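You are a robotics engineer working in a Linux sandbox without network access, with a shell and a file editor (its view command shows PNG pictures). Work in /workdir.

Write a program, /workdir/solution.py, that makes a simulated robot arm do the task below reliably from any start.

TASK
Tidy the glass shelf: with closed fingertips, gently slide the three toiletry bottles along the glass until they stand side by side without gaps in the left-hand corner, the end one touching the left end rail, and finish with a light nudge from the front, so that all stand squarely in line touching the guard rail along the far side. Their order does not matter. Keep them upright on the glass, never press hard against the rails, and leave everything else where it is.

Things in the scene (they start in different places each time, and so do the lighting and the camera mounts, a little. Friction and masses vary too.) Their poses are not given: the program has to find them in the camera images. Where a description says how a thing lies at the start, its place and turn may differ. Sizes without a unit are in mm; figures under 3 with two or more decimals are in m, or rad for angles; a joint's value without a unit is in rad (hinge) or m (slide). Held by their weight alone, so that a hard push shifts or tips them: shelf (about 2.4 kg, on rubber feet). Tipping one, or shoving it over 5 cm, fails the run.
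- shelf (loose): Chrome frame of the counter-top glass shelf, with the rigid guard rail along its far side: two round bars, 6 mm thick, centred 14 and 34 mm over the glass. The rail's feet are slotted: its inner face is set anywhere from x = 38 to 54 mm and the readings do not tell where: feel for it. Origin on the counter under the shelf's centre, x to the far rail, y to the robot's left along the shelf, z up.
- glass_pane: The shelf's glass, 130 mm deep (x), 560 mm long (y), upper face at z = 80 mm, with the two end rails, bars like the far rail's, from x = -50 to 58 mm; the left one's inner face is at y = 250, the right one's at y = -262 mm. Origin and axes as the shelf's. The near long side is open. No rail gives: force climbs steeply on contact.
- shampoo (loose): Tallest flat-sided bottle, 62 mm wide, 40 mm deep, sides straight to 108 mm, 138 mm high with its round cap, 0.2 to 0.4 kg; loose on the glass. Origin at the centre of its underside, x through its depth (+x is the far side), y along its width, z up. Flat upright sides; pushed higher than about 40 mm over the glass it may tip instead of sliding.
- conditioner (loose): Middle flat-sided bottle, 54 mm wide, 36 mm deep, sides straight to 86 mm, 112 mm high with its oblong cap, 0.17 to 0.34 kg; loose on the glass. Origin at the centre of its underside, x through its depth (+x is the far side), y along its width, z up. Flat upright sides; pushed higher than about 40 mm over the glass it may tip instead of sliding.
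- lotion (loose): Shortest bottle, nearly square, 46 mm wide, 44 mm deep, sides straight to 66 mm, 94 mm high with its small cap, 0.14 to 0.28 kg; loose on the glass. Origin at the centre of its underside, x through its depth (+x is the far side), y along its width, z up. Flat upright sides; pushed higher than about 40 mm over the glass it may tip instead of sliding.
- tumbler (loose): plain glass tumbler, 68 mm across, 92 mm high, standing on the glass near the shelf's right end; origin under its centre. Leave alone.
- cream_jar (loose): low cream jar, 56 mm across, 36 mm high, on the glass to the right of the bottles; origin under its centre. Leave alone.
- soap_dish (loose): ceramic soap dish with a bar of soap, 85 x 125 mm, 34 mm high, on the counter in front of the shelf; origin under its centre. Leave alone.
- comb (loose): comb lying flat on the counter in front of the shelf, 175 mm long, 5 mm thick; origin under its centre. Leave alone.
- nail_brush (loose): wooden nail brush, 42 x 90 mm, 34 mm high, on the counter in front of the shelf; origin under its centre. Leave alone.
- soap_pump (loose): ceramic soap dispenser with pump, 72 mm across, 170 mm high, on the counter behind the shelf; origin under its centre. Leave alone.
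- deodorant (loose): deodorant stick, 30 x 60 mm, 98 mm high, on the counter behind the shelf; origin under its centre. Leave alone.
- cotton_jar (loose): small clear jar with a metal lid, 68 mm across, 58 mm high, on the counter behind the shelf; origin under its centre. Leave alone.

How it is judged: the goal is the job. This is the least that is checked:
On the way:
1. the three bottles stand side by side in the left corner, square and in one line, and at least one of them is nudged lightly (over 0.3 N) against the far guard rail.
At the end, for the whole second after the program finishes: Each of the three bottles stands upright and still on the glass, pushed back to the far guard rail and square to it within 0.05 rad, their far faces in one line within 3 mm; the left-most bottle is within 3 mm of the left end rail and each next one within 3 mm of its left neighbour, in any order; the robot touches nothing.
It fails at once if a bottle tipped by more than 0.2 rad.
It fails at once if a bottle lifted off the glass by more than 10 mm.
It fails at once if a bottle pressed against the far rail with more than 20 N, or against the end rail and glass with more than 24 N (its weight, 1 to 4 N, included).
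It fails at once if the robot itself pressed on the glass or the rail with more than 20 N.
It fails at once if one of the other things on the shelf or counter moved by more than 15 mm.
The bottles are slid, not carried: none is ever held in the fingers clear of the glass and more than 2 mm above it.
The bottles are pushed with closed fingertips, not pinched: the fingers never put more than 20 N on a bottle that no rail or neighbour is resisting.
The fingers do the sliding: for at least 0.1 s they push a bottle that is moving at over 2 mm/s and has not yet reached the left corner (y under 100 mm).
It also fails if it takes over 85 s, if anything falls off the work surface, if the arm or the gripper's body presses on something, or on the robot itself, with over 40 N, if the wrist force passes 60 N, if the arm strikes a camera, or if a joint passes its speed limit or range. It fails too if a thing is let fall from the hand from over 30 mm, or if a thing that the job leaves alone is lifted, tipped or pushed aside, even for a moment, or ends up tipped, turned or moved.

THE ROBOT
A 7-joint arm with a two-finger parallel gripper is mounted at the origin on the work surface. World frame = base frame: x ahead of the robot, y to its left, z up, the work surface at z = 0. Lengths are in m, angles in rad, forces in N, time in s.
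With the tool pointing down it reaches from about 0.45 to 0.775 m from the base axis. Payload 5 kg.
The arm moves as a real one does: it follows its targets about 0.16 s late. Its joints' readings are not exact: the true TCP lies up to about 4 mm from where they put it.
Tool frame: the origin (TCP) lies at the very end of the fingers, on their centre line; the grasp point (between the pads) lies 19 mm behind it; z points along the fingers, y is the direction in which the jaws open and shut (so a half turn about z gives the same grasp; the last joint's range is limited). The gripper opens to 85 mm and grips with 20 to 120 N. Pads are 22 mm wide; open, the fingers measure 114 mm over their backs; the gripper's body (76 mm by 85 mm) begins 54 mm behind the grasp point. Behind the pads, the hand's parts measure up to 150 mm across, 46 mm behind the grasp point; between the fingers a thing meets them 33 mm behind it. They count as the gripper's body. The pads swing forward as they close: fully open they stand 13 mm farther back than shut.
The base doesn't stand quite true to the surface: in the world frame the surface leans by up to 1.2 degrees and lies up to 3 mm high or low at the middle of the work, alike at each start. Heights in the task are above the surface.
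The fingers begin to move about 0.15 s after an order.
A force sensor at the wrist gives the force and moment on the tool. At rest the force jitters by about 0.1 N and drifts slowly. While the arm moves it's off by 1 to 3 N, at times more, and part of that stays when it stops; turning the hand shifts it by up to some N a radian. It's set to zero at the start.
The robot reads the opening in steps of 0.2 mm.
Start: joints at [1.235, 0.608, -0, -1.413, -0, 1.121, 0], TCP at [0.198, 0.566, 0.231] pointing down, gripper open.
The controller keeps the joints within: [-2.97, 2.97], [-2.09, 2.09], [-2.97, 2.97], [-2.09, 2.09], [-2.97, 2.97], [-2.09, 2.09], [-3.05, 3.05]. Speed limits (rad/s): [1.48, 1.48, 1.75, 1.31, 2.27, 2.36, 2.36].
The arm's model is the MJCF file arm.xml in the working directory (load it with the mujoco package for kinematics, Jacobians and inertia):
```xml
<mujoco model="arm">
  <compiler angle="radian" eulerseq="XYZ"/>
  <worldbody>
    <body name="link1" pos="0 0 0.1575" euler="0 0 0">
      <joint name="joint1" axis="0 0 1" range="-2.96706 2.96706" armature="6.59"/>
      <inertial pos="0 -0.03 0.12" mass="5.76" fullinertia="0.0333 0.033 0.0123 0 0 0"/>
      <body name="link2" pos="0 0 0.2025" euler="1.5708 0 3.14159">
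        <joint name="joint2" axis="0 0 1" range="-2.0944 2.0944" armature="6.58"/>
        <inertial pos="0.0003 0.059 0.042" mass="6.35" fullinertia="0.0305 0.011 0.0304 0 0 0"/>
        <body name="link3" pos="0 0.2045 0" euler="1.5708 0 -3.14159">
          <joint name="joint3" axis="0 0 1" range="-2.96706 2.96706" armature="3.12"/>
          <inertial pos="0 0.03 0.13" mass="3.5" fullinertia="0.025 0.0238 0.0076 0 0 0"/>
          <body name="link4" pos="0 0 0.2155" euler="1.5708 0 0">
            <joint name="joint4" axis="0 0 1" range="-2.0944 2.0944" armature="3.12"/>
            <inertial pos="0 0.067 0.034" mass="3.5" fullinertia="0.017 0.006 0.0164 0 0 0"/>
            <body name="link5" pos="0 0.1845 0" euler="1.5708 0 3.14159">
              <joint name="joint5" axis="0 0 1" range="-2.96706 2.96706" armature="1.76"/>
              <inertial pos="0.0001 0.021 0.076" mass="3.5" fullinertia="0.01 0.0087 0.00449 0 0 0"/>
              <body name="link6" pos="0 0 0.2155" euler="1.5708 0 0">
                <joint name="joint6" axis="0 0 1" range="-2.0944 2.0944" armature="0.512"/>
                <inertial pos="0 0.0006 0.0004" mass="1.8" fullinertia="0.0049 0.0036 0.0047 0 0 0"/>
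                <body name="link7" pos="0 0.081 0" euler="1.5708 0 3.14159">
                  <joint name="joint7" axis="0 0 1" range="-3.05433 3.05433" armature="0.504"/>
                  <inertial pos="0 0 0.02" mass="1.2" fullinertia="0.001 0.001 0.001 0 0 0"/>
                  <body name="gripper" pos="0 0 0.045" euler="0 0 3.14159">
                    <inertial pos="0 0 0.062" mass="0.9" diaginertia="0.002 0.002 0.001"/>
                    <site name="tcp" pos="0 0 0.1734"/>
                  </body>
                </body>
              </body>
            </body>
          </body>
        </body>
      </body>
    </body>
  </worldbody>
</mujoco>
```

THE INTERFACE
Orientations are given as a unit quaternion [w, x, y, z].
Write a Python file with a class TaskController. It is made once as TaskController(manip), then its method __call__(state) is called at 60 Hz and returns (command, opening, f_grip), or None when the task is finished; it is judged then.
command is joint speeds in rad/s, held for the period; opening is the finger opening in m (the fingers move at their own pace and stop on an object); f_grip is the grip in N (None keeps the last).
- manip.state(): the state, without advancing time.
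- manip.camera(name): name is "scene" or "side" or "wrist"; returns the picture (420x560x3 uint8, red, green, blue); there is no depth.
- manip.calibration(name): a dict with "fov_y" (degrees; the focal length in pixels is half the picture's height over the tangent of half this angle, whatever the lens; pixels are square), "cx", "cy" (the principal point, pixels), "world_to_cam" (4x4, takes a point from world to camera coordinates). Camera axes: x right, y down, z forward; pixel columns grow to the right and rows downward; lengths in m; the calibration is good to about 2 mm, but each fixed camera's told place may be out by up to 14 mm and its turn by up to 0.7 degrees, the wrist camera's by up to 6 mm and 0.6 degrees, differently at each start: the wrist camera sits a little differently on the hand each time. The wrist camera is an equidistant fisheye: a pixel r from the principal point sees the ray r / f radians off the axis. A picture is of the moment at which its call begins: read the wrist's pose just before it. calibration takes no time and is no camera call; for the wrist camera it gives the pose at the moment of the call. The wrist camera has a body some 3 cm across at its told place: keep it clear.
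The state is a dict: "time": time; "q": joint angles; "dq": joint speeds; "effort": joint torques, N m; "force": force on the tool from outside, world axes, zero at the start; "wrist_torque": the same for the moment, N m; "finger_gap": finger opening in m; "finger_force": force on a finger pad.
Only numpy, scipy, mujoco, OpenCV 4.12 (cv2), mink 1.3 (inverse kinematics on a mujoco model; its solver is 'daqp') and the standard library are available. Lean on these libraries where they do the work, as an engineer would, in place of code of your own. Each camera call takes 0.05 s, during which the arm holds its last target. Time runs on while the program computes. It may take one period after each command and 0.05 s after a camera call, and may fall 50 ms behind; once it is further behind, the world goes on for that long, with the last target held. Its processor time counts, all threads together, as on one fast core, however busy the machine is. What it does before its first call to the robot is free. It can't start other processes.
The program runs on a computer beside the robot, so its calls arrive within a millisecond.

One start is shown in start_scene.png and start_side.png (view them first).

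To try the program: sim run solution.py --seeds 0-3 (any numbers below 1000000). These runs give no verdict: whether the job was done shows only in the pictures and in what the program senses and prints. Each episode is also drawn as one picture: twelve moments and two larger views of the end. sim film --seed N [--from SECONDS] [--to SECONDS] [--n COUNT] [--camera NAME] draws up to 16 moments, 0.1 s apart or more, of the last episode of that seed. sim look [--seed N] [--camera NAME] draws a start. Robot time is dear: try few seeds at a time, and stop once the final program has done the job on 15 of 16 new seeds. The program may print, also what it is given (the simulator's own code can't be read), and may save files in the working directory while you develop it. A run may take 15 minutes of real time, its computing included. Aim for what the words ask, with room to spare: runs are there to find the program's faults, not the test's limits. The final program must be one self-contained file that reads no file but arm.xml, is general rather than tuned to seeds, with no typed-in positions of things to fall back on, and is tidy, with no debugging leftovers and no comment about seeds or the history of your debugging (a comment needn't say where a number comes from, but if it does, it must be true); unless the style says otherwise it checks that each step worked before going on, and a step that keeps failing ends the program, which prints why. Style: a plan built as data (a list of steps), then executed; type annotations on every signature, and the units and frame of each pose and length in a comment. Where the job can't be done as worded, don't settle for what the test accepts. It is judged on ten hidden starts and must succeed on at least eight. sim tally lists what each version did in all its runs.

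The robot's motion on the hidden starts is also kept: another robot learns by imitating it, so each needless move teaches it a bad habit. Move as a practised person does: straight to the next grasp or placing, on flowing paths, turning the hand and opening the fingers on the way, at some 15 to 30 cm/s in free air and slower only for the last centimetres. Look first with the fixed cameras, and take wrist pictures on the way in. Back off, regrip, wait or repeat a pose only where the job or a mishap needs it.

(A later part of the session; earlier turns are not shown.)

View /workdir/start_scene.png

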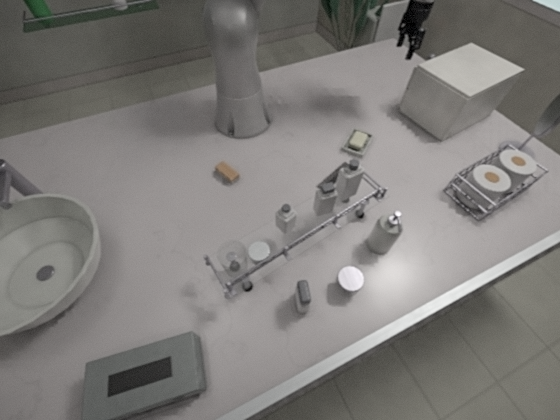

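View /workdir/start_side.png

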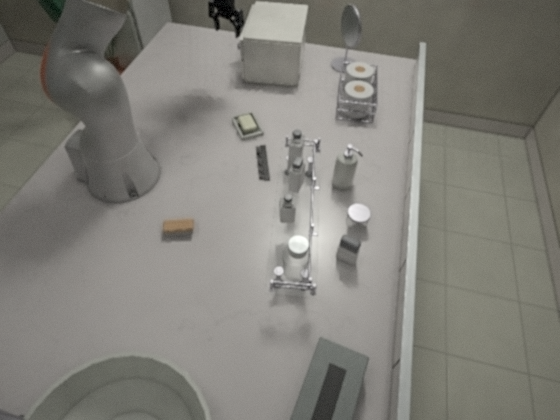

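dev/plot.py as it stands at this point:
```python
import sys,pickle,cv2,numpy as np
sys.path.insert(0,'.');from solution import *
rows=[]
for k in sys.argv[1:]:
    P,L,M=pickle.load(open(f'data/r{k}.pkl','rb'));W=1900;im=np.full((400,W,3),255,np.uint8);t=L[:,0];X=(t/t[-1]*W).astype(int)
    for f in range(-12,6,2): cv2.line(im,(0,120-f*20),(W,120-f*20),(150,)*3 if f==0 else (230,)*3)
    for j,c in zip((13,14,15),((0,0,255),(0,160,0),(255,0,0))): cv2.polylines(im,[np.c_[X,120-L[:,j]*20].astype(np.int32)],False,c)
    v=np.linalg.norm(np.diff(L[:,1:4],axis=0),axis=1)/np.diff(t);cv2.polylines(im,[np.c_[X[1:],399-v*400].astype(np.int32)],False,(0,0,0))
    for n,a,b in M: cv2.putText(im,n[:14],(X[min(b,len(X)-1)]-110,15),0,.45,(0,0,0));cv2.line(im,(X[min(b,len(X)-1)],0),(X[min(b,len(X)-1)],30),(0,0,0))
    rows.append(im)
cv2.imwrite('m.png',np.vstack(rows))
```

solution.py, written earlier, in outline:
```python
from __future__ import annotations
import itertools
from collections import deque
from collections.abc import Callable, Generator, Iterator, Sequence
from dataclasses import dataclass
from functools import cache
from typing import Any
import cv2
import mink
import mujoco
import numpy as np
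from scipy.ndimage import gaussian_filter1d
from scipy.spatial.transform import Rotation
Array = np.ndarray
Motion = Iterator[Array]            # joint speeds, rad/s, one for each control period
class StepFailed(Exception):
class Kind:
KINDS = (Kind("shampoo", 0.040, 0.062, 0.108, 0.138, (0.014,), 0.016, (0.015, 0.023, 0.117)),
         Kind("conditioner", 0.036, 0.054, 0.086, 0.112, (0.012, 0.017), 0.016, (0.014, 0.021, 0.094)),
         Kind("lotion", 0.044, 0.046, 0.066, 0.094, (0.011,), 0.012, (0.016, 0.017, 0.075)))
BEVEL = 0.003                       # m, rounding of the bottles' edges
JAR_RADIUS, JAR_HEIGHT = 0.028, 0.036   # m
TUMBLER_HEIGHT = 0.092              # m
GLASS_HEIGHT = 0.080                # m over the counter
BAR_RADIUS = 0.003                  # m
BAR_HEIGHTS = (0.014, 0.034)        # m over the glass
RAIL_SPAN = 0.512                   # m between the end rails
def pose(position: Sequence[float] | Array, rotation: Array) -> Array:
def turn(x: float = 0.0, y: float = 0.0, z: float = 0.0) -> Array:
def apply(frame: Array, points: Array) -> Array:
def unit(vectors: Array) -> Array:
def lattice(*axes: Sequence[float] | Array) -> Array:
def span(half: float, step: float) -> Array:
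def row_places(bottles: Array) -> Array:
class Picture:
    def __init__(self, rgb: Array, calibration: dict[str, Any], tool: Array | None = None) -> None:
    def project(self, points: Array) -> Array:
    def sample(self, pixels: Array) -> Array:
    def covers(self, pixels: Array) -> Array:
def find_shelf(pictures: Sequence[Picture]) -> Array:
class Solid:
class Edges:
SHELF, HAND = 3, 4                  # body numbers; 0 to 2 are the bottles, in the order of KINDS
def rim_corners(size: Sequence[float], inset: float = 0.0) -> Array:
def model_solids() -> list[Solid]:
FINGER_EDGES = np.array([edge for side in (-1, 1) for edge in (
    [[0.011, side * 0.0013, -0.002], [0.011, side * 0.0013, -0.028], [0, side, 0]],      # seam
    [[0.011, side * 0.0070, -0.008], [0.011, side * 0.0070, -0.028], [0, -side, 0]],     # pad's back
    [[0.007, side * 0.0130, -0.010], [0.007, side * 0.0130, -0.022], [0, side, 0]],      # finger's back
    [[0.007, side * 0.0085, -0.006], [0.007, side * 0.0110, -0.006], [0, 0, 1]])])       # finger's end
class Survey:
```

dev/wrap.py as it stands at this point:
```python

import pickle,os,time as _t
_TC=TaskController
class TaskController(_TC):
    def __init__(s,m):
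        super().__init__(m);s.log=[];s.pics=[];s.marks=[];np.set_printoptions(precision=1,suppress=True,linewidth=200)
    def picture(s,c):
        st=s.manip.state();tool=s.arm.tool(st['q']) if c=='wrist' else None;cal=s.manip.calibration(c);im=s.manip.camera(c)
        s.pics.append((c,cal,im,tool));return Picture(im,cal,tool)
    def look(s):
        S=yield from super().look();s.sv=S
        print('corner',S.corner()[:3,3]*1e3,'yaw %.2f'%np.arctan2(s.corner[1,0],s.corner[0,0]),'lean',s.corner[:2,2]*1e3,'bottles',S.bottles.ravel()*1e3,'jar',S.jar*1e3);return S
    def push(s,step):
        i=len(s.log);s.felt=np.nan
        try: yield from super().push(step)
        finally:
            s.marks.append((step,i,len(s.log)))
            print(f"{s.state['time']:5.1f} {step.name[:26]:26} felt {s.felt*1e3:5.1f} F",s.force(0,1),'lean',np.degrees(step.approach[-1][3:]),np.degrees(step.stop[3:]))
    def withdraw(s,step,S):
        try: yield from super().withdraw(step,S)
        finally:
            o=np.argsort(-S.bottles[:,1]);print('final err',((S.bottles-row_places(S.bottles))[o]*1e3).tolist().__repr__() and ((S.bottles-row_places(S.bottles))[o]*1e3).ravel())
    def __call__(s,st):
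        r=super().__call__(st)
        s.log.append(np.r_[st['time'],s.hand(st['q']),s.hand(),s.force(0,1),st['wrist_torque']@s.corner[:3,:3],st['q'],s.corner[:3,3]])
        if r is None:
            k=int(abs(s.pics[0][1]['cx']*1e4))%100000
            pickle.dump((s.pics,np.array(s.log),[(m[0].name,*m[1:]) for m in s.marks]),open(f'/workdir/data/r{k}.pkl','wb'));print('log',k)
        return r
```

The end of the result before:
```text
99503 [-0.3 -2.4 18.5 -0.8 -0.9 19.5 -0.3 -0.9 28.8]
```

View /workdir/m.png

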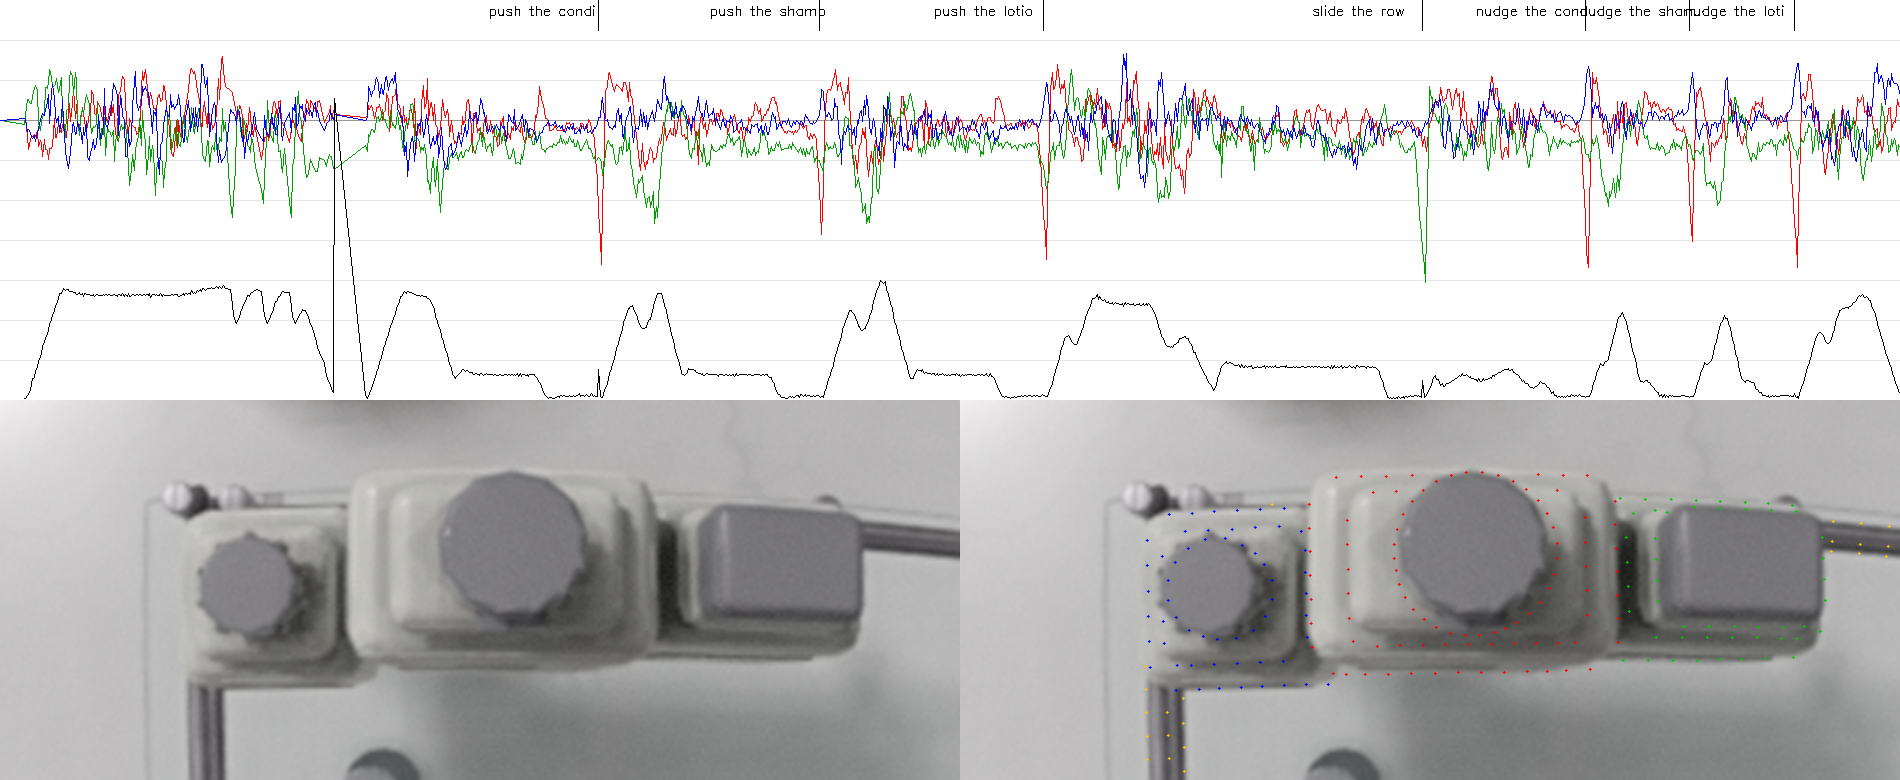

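```bash
cd /workdir; for s in 0 2 8 59; do sim run dev/run.py --seeds $s-$s; done
```

```text
seed 0: ran (24.66 s, 0.36 s of it while the program computed)
  peaks (forces smoothed over 0.04 s; joint_speed as a share of its limit): {'wrist_N': 6.87, 'joint_speed': 0.71}
  printed:
    corner [551.   88.5  81.2] yaw -0.17 lean [-10.9  -4.4] bottles [ -54.5  -63.5   30.8  -64.9 -170.2  198.6  -73.6 -257.6  193.5] jar [ -42. -402.]
      6.8 push the lotion back to th felt   0.4 F [ 0.2 -6.1  2.3] lean [16.  40.1  0. ] [16.  40.1  0. ]
      9.3 push the conditioner back  felt   0.1 F [ 0.4 -5.9  2.1] lean [ 9.2 44.1  0. ] [13.8 40.1  0. ]
     12.7 push the shampoo back to t felt   0.7 F [ 0.4 -4.   1.1] lean [ 12.6 -20.1   0. ] [ 12.6 -20.1   0. ]
     17.2 slide the row into the cor felt  -1.4 F [-1.1 -6.9  2.1] lean [  0.   17.2 -90. ] [  0.   17.2 -90. ]
     19.0 nudge the lotion           felt  -0.8 F [ 0.2 -5.5  2.3] lean [10.3 32.1  0. ] [10.3 32.1  0. ]
     20.7 nudge the conditioner      felt  -0.7 F [ 1.5 -3.9  1.7] lean [10.3  0.   0. ] [10.3  0.   0. ]
     22.1 nudge the shampoo          felt   1.5 F [ 0.6 -4.   3.5] lean [12.6  0.   0. ] [12.6  0.   0. ]
    final err [ -0.5  -2.   -0.4  -0.6  -0.9   7.4  -0.4  -1.8 -25. ]
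    Done: the bottles stand in a row in the corner.
    log 99503
seed 0 drawn, picture: /workdir/pics/film_23_0.png
1 run
seed 2: ran (38.84 s, 0.68 s of it while the program computed)
  peaks (forces smoothed over 0.04 s; joint_speed as a share of its limit): {'wrist_N': 10.67, 'joint_speed': 0.69}
  printed:
    corner [525.3 154.   80.1] yaw -0.14 lean [-12.7  -1.5] bottles [ -62.8 -171.7 -115.6  -81.8  -78.3  -17.2  -73.1 -268.5  234.9] jar [ -37.5 -403.5]
      7.1 push the conditioner back  felt   1.3 F [-6.1 -0.   1.3] lean [ 11.5 -28.1   0. ] [ 12.6 -28.1   0. ]
      9.5 push the shampoo back to t felt  -0.0 F [-6.4  1.   2.5] lean [  9.2 -40.1   0. ] [ 12.6 -36.1   0. ]
     13.5 push the lotion back to th felt  -0.8 F [-6.6 -0.4 -0.6] lean [12.6 52.1  0. ] [18.3 48.1  0. ]
     17.4 slide the row into the cor felt   1.2 F [-0.6 -7.5 -0.7] lean [  0.   17.2 -90. ] [  0.   17.2 -90. ]
     20.6 nudge the lotion           felt   1.0 F [-6.5 -0.3  0.5] lean [ 12.6 -28.1   0. ] [ 12.6 -28.1   0. ]
     21.9 nudge the shampoo          felt   0.1 F [-6.1 -0.7  1.8] lean [ 13.8 -16.    0. ] [ 13.8 -16.    0. ]
     23.1 nudge the conditioner      felt   0.1 F [-5.9 -0.7  1.7] lean [14.9 -4.   0. ] [14.9 -4.   0. ]
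    final err [ -0.    3.1 -21.1  -1.2   1.5  57.1  -0.2   1.1   2.2]
    Could not withdraw and check the row: the shampoo has 1.6 mm beside it and 1.2 mm behind it, and is turned 0.057 rad.
    corner [525.1 152.3  80.8] yaw -0.14 lean [-19.8  -4.9] bottles [ -20.1  -83.3  -25.3  -18.2  -30.2  -35.5  -22.4 -129.9  -24.3] jar [ -37.5 -403.5]
     28.5 slide the row into the cor felt   nan F [-8.2 -7.6 -0.4] lean [  0.   17.2 -90. ] [  0.   17.2 -90. ]
    Could not slide the row into the corner: the hand met something unexpected.
    corner [525.4 150.2  80.2] yaw -0.14 lean [-23.5  -2.9] bottles [ -19.8  -81.2  -20.   -17.5  -23.9  -24.3  -23.  -127.7  -81.1] jar [ -37.5 -402. ]
     34.7 slide the row into the cor felt   nan F [-12.6 -11.    0.7] lean [  0.   17.2 -90. ] [  0.   17.2 -90. ]
    Could not slide the row into the corner: the hand met something unexpected.
    Giving up after 3 attempts.
    log 99503
seed 2 drawn, picture: /workdir/pics/film_24_2.png
1 run
seed 8: ran (27.19 s, 0.29 s of it while the program computed)
  peaks (forces smoothed over 0.04 s; joint_speed as a share of its limit): {'wrist_N': 7.35, 'joint_speed': 0.7}
  printed:
    corner [477.6 209.5  78.3] yaw 0.10 lean [-5.6 13.2] bottles [ -70.3 -301.9 -199.2  -54.6 -182.7 -166.7  -67.   -73.2 -129.1] jar [ -39. -396.]
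      6.3 push the shampoo back to t felt   0.6 F [-6.6  4.4  0.9] lean [17.2 36.1  0. ] [17.2 36.1  0. ]
      8.7 push the conditioner back  felt   0.1 F [-7.2  3.6  0.9] lean [10.3 48.1  0. ] [14.9 44.1  0. ]
     12.3 push the lotion back to th felt   0.5 F [-6.4  5.6  0.4] lean [ 10.3 -36.1   0. ] [ 11.5 -36.1   0. ]
     18.5 slide the row into the cor felt   0.4 F [ 1.2 -7.3  1.6] lean [  0.   17.2 -90. ] [  0.   17.2 -90. ]
     22.0 nudge the shampoo          felt   0.1 F [-6.2  4.8 -1.1] lean [ 12.6 -36.1   0. ] [ 12.6 -36.1   0. ]
     23.4 nudge the conditioner      felt   1.1 F [-5.6  2.9 -0.3] lean [ 17.2 -32.1 -22.9] [ 17.2 -32.1 -22.9]
     24.6 nudge the lotion           felt  -0.9 F [-6.3  5.5  0.2] lean [ 13.8 -16.    0. ] [ 13.8 -16.    0. ]
    final err [-0.4 -0.8  9.9 -1.  -0.5 17.3 -0.8 -2.1 -2.6]
    Done: the bottles stand in a row in the corner.
    log 99503
seed 8 drawn, picture: /workdir/pics/film_25_8.png
1 run
seed 59: ran (25.18 s, 0.37 s of it while the program computed)
  peaks (forces smoothed over 0.04 s; joint_speed as a share of its limit): {'wrist_N': 5.76, 'joint_speed': 0.68}
  printed:
    corner [509.5 202.6  80.5] yaw -0.04 lean [-13.2  -4.5] bottles [ -64.6  -67.4 -134.7  -53.5 -181.1 -209.   -62.8 -266.6 -132.7] jar [ -30. -402.]
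      6.8 push the shampoo back to t felt   2.8 F [-3.7 -2.1  1.4] lean [ 12.6 -24.1   0. ] [ 12.6 -24.1   0. ]
     10.5 push the lotion back to th felt  -1.4 F [-3.7 -3.5  0. ] lean [10.3 44.1  0. ] [12.6 44.1  0. ]
     12.9 push the conditioner back  felt   0.3 F [-3.2 -4.8 -0.6] lean [10.3 60.2  0. ] [18.3 64.2  0. ]
     16.9 slide the row into the cor felt  -0.2 F [-0.8 -5.3  0.1] lean [  0.   17.2 -90. ] [  0.   17.2 -90. ]
     19.6 nudge the lotion           felt   0.9 F [-3.1 -2.6  2.3] lean [  9.2 -20.1   0. ] [  9.2 -20.1   0. ]
     21.4 nudge the conditioner      felt   0.4 F [-3.  -3.1  1.7] lean [ 18.3 -24.1   0. ] [ 18.3 -24.1   0. ]
     22.7 nudge the shampoo          felt   0.1 F [-3.3 -3.1  2.1] lean [16. -8.  0.] [16. -8.  0.]
    final err [  0.3  -1.5 -27.    0.6  -0.9  26.1  -0.2  -1.4   3.1]
    Done: the bottles stand in a row in the corner.
    log 99503
seed 59 drawn, picture: /workdir/pics/film_26_59.png
1 run
```

View /workdir/pics/film_24_2.png

```bash
cd /workdir; mv data/r99503.pkl data/r59.pkl; sed -i "s/k=int(abs(s.pics\[0\]\[1\]\['cx'\]\*1e4))%100000/k=int(abs(s.pics[0][1]['world_to_cam'][0,3]*1e8))%100000/" dev/wrap.py; cat solution.py dev/wrap.py > dev/run.py; for s in 2 4 5; do sim run dev/run.py --seeds $s-$s; done
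```

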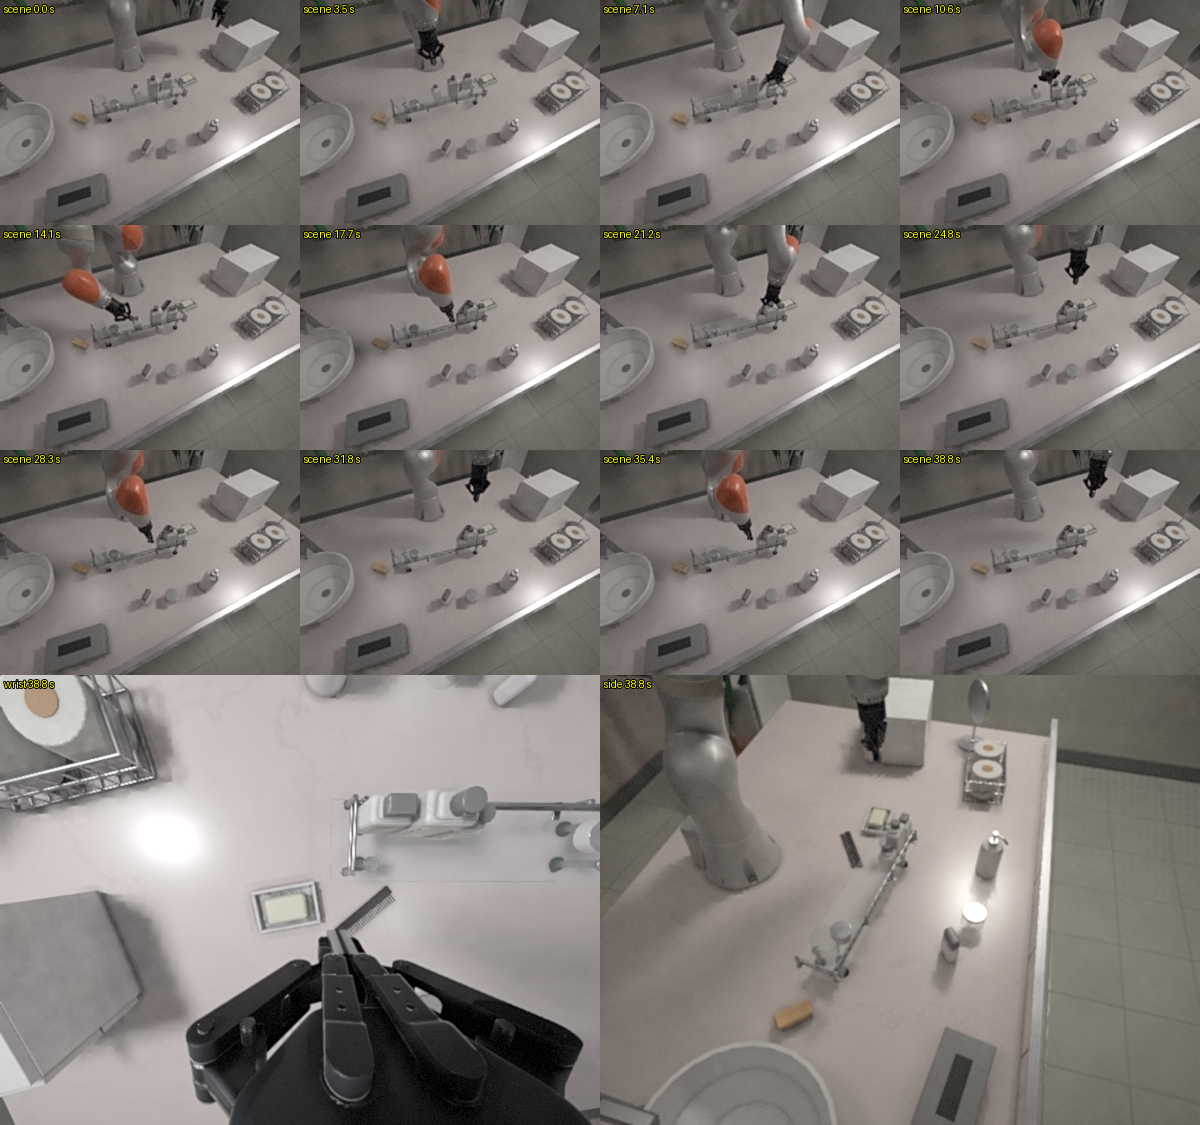

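```text
seed 2: ran (38.84 s, 0.68 s of it while the program computed)
  peaks (forces smoothed over 0.04 s; joint_speed as a share of its limit): {'wrist_N': 10.67, 'joint_speed': 0.69}
  printed:
    corner [525.3 154.   80.1] yaw -0.14 lean [-12.7  -1.5] bottles [ -62.8 -171.7 -115.6  -81.8  -78.3  -17.2  -73.1 -268.5  234.9] jar [ -37.5 -403.5]
      7.1 push the conditioner back  felt   1.3 F [-6.1 -0.   1.3] lean [ 11.5 -28.1   0. ] [ 12.6 -28.1   0. ]
      9.5 push the shampoo back to t felt  -0.0 F [-6.4  1.   2.5] lean [  9.2 -40.1   0. ] [ 12.6 -36.1   0. ]
     13.5 push the lotion back to th felt  -0.8 F [-6.6 -0.4 -0.6] lean [12.6 52.1  0. ] [18.3 48.1  0. ]
     17.4 slide the row into the cor felt   1.2 F [-0.6 -7.5 -0.7] lean [  0.   17.2 -90. ] [  0.   17.2 -90. ]
     20.6 nudge the lotion           felt   1.0 F [-6.5 -0.3  0.5] lean [ 12.6 -28.1   0. ] [ 12.6 -28.1   0. ]
     21.9 nudge the shampoo          felt   0.1 F [-6.1 -0.7  1.8] lean [ 13.8 -16.    0. ] [ 13.8 -16.    0. ]
     23.1 nudge the conditioner      felt   0.1 F [-5.9 -0.7  1.7] lean [14.9 -4.   0. ] [14.9 -4.   0. ]
    final err [ -0.    3.1 -21.1  -1.2   1.5  57.1  -0.2   1.1   2.2]
    Could not withdraw and check the row: the shampoo has 1.6 mm beside it and 1.2 mm behind it, and is turned 0.057 rad.
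    corner [525.1 152.3  80.8] yaw -0.14 lean [-19.8  -4.9] bottles [ -20.1  -83.3  -25.3  -18.2  -30.2  -35.5  -22.4 -129.9  -24.3] jar [ -37.5 -403.5]
     28.5 slide the row into the cor felt   nan F [-8.2 -7.6 -0.4] lean [  0.   17.2 -90. ] [  0.   17.2 -90. ]
    Could not slide the row into the corner: the hand met something unexpected.
    corner [525.4 150.2  80.2] yaw -0.14 lean [-23.5  -2.9] bottles [ -19.8  -81.2  -20.   -17.5  -23.9  -24.3  -23.  -127.7  -81.1] jar [ -37.5 -402. ]
     34.7 slide the row into the cor felt   nan F [-12.6 -11.    0.7] lean [  0.   17.2 -90. ] [  0.   17.2 -90. ]
    Could not slide the row into the corner: the hand met something unexpected.
    Giving up after 3 attempts.
    log 46688
seed 2 drawn, picture: /workdir/pics/film_27_2.png
1 run
seed 4: ran (23.66 s, 0.41 s of it while the program computed)
  peaks (forces smoothed over 0.04 s; joint_speed as a share of its limit): {'wrist_N': 8.42, 'joint_speed': 0.63}
  printed:
    corner [775.1 134.   81.9] yaw -0.15 lean [-4.5  7.7] bottles [ -67.  -296.9  224.3  -72.9  -81.1  -23.6  -64.8 -167.9  278.4] jar [ -42.  -400.5]
      7.2 push the lotion back to th felt   1.7 F [-5.4  1.5  2.3] lean [18.3 20.1  0. ] [18.3 20.1  0. ]
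      9.7 push the conditioner back  felt   0.2 F [-5.6  1.8  2.7] lean [18.3 20.1  0. ] [18.3 20.1  0. ]
     12.6 push the shampoo back to t felt   0.0 F [-6.3  1.9  2.5] lean [18.3 20.1  0. ] [18.3 20.1  0. ]
     16.7 slide the row into the cor felt   0.6 F [-0.1 -8.2  1.4] lean [  0.   17.2 -90. ] [  0.   17.2 -90. ]
     18.7 nudge the shampoo          felt  -0.0 F [-4.8  2.2  1. ] lean [18.3 20.1  0. ] [18.3 20.1  0. ]
     19.9 nudge the lotion           felt   0.1 F [-5.4  2.1  1.7] lean [18.3 20.1  0. ] [18.3 20.1  0. ]
     21.1 nudge the conditioner      felt  -0.1 F [-4.5  2.5  1.3] lean [18.3 12.   0. ] [18.3 12.   0. ]
    final err [-0.8 -1.1 -3.5  0.1 -1.1  8.4 -0.9 -0.5  7.2]
    Done: the bottles stand in a row in the corner.
    log 19163
seed 4 drawn, picture: /workdir/pics/film_28_4.png
1 run
seed 5: ran (22.04 s, 0.41 s of it while the program computed)
  peaks (forces smoothed over 0.04 s; joint_speed as a share of its limit): {'wrist_N': 7.68, 'joint_speed': 0.72}
  printed:
    corner [612.7 248.5  81.5] yaw -0.08 lean [-4.  -2.2] bottles [ -46.4 -298.8 -194.3  -64.8  -55.9  -33.1  -48.2 -167.8   -6.5] jar [ -33.  -403.5]
      6.0 push the lotion back to th felt   0.5 F [-3.  -2.6  1.9] lean [16. 12.  0.] [16. 12.  0.]
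      8.4 push the conditioner back  felt   0.2 F [-3.2 -2.9  2.6] lean [18.3 16.   0. ] [18.3 16.   0. ]
     10.9 push the shampoo back to t felt  -0.6 F [-3.8 -3.7  2.3] lean [17.2 20.1  0. ] [17.2 20.1  0. ]
     15.0 slide the row into the cor felt  -0.3 F [-0.8 -8.7  1.5] lean [  0.   17.2 -90. ] [  0.   17.2 -90. ]
     16.9 nudge the shampoo          felt   0.5 F [-4.8 -3.6  3. ] lean [18.3 20.1  0. ] [18.3 20.1  0. ]
     18.2 nudge the lotion           felt   0.0 F [-4.6 -3.8  3.1] lean [18.3 20.1  0. ] [18.3 20.1  0. ]
     19.5 nudge the conditioner      felt  -0.0 F [-3.  -2.2  2. ] lean [18.3 12.   0. ] [18.3 12.   0. ]
    final err [ -1.    0.1 -25.2  -0.6  -0.7   3.4  -1.5  -1.5  17. ]
    Done: the bottles stand in a row in the corner.
    log 19709
seed 5 drawn, picture: /workdir/pics/film_29_5.png
1 run
```

```bash
cd /workdir; export OMP_NUM_THREADS=1; cat > dev/cal.py <<'E'
import sys,pickle,glob,dataclasses
sys.path.insert(0,'.');from solution import *
import solution
np.set_printoptions(precision=1,suppress=True,linewidth=200)
def sets():
    out=[]
    for f in ['data/a0.pkl']+sorted(glob.glob('data/b*'))+sorted(glob.glob('data/r*')):
        P=pickle.load(open(f,'rb'))[0];pics=[Picture(p[2],p[1],None if p[0]!='wrist' else (pose(*p[3]) if isinstance(p[3],tuple) else p[3])) for p in P[:6]]
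        S=Survey(find_shelf(pics[:2]));S.pictures=pics[2:6];S.raw=[p[2] for p in P[2:6]];S.f=f
        try:S.solve();out.append(S)
        except StepFailed as e: print(f,e)
    return out
def draw(S,n,k=2,dots=True):
    F=S.frames(S.unknowns);im=cv2.resize(S.raw[n][:,:,::-1],None,fx=k,fy=k,interpolation=cv2.INTER_CUBIC);e=S.outline(S.pictures[n],F[n],range(5))
    for p,b in zip(e.pixel,e.body):
        if dots: cv2.circle(im,tuple(np.rint(((p+.5)*k-.5)).astype(int)),1,[(0,0,255),(0,200,0),(255,0,0),(0,200,255),(255,0,255)][b],-1)
    return im
if __name__=='__main__':
    SS=sets();o=[]
    for S in SS:
        if 'r' not in S.f[5] and 'a' not in S.f[5]: continue
        row=[]
        for b in range(3):
            F=S.frames(S.unknowns)
            for want in(0,.085):
                n=np.argmin([abs(abs(np.linalg.inv(F[i,b])[1,3])-want) for i in range(4)]);c=S.pictures[n].project(apply(F[n,b],np.array([0,0,.08])))
                row.append(cv2.getRectSubPix(draw(S,n,3),(330,270),tuple(c*3)))
        o.append(np.hstack(row))
    cv2.imwrite('m2.png',np.vstack(o))
E
python dev/cal.py; python dev/plot.py 46688 19163 19709 59
```

View /workdir/m.png

View /workdir/m2.png

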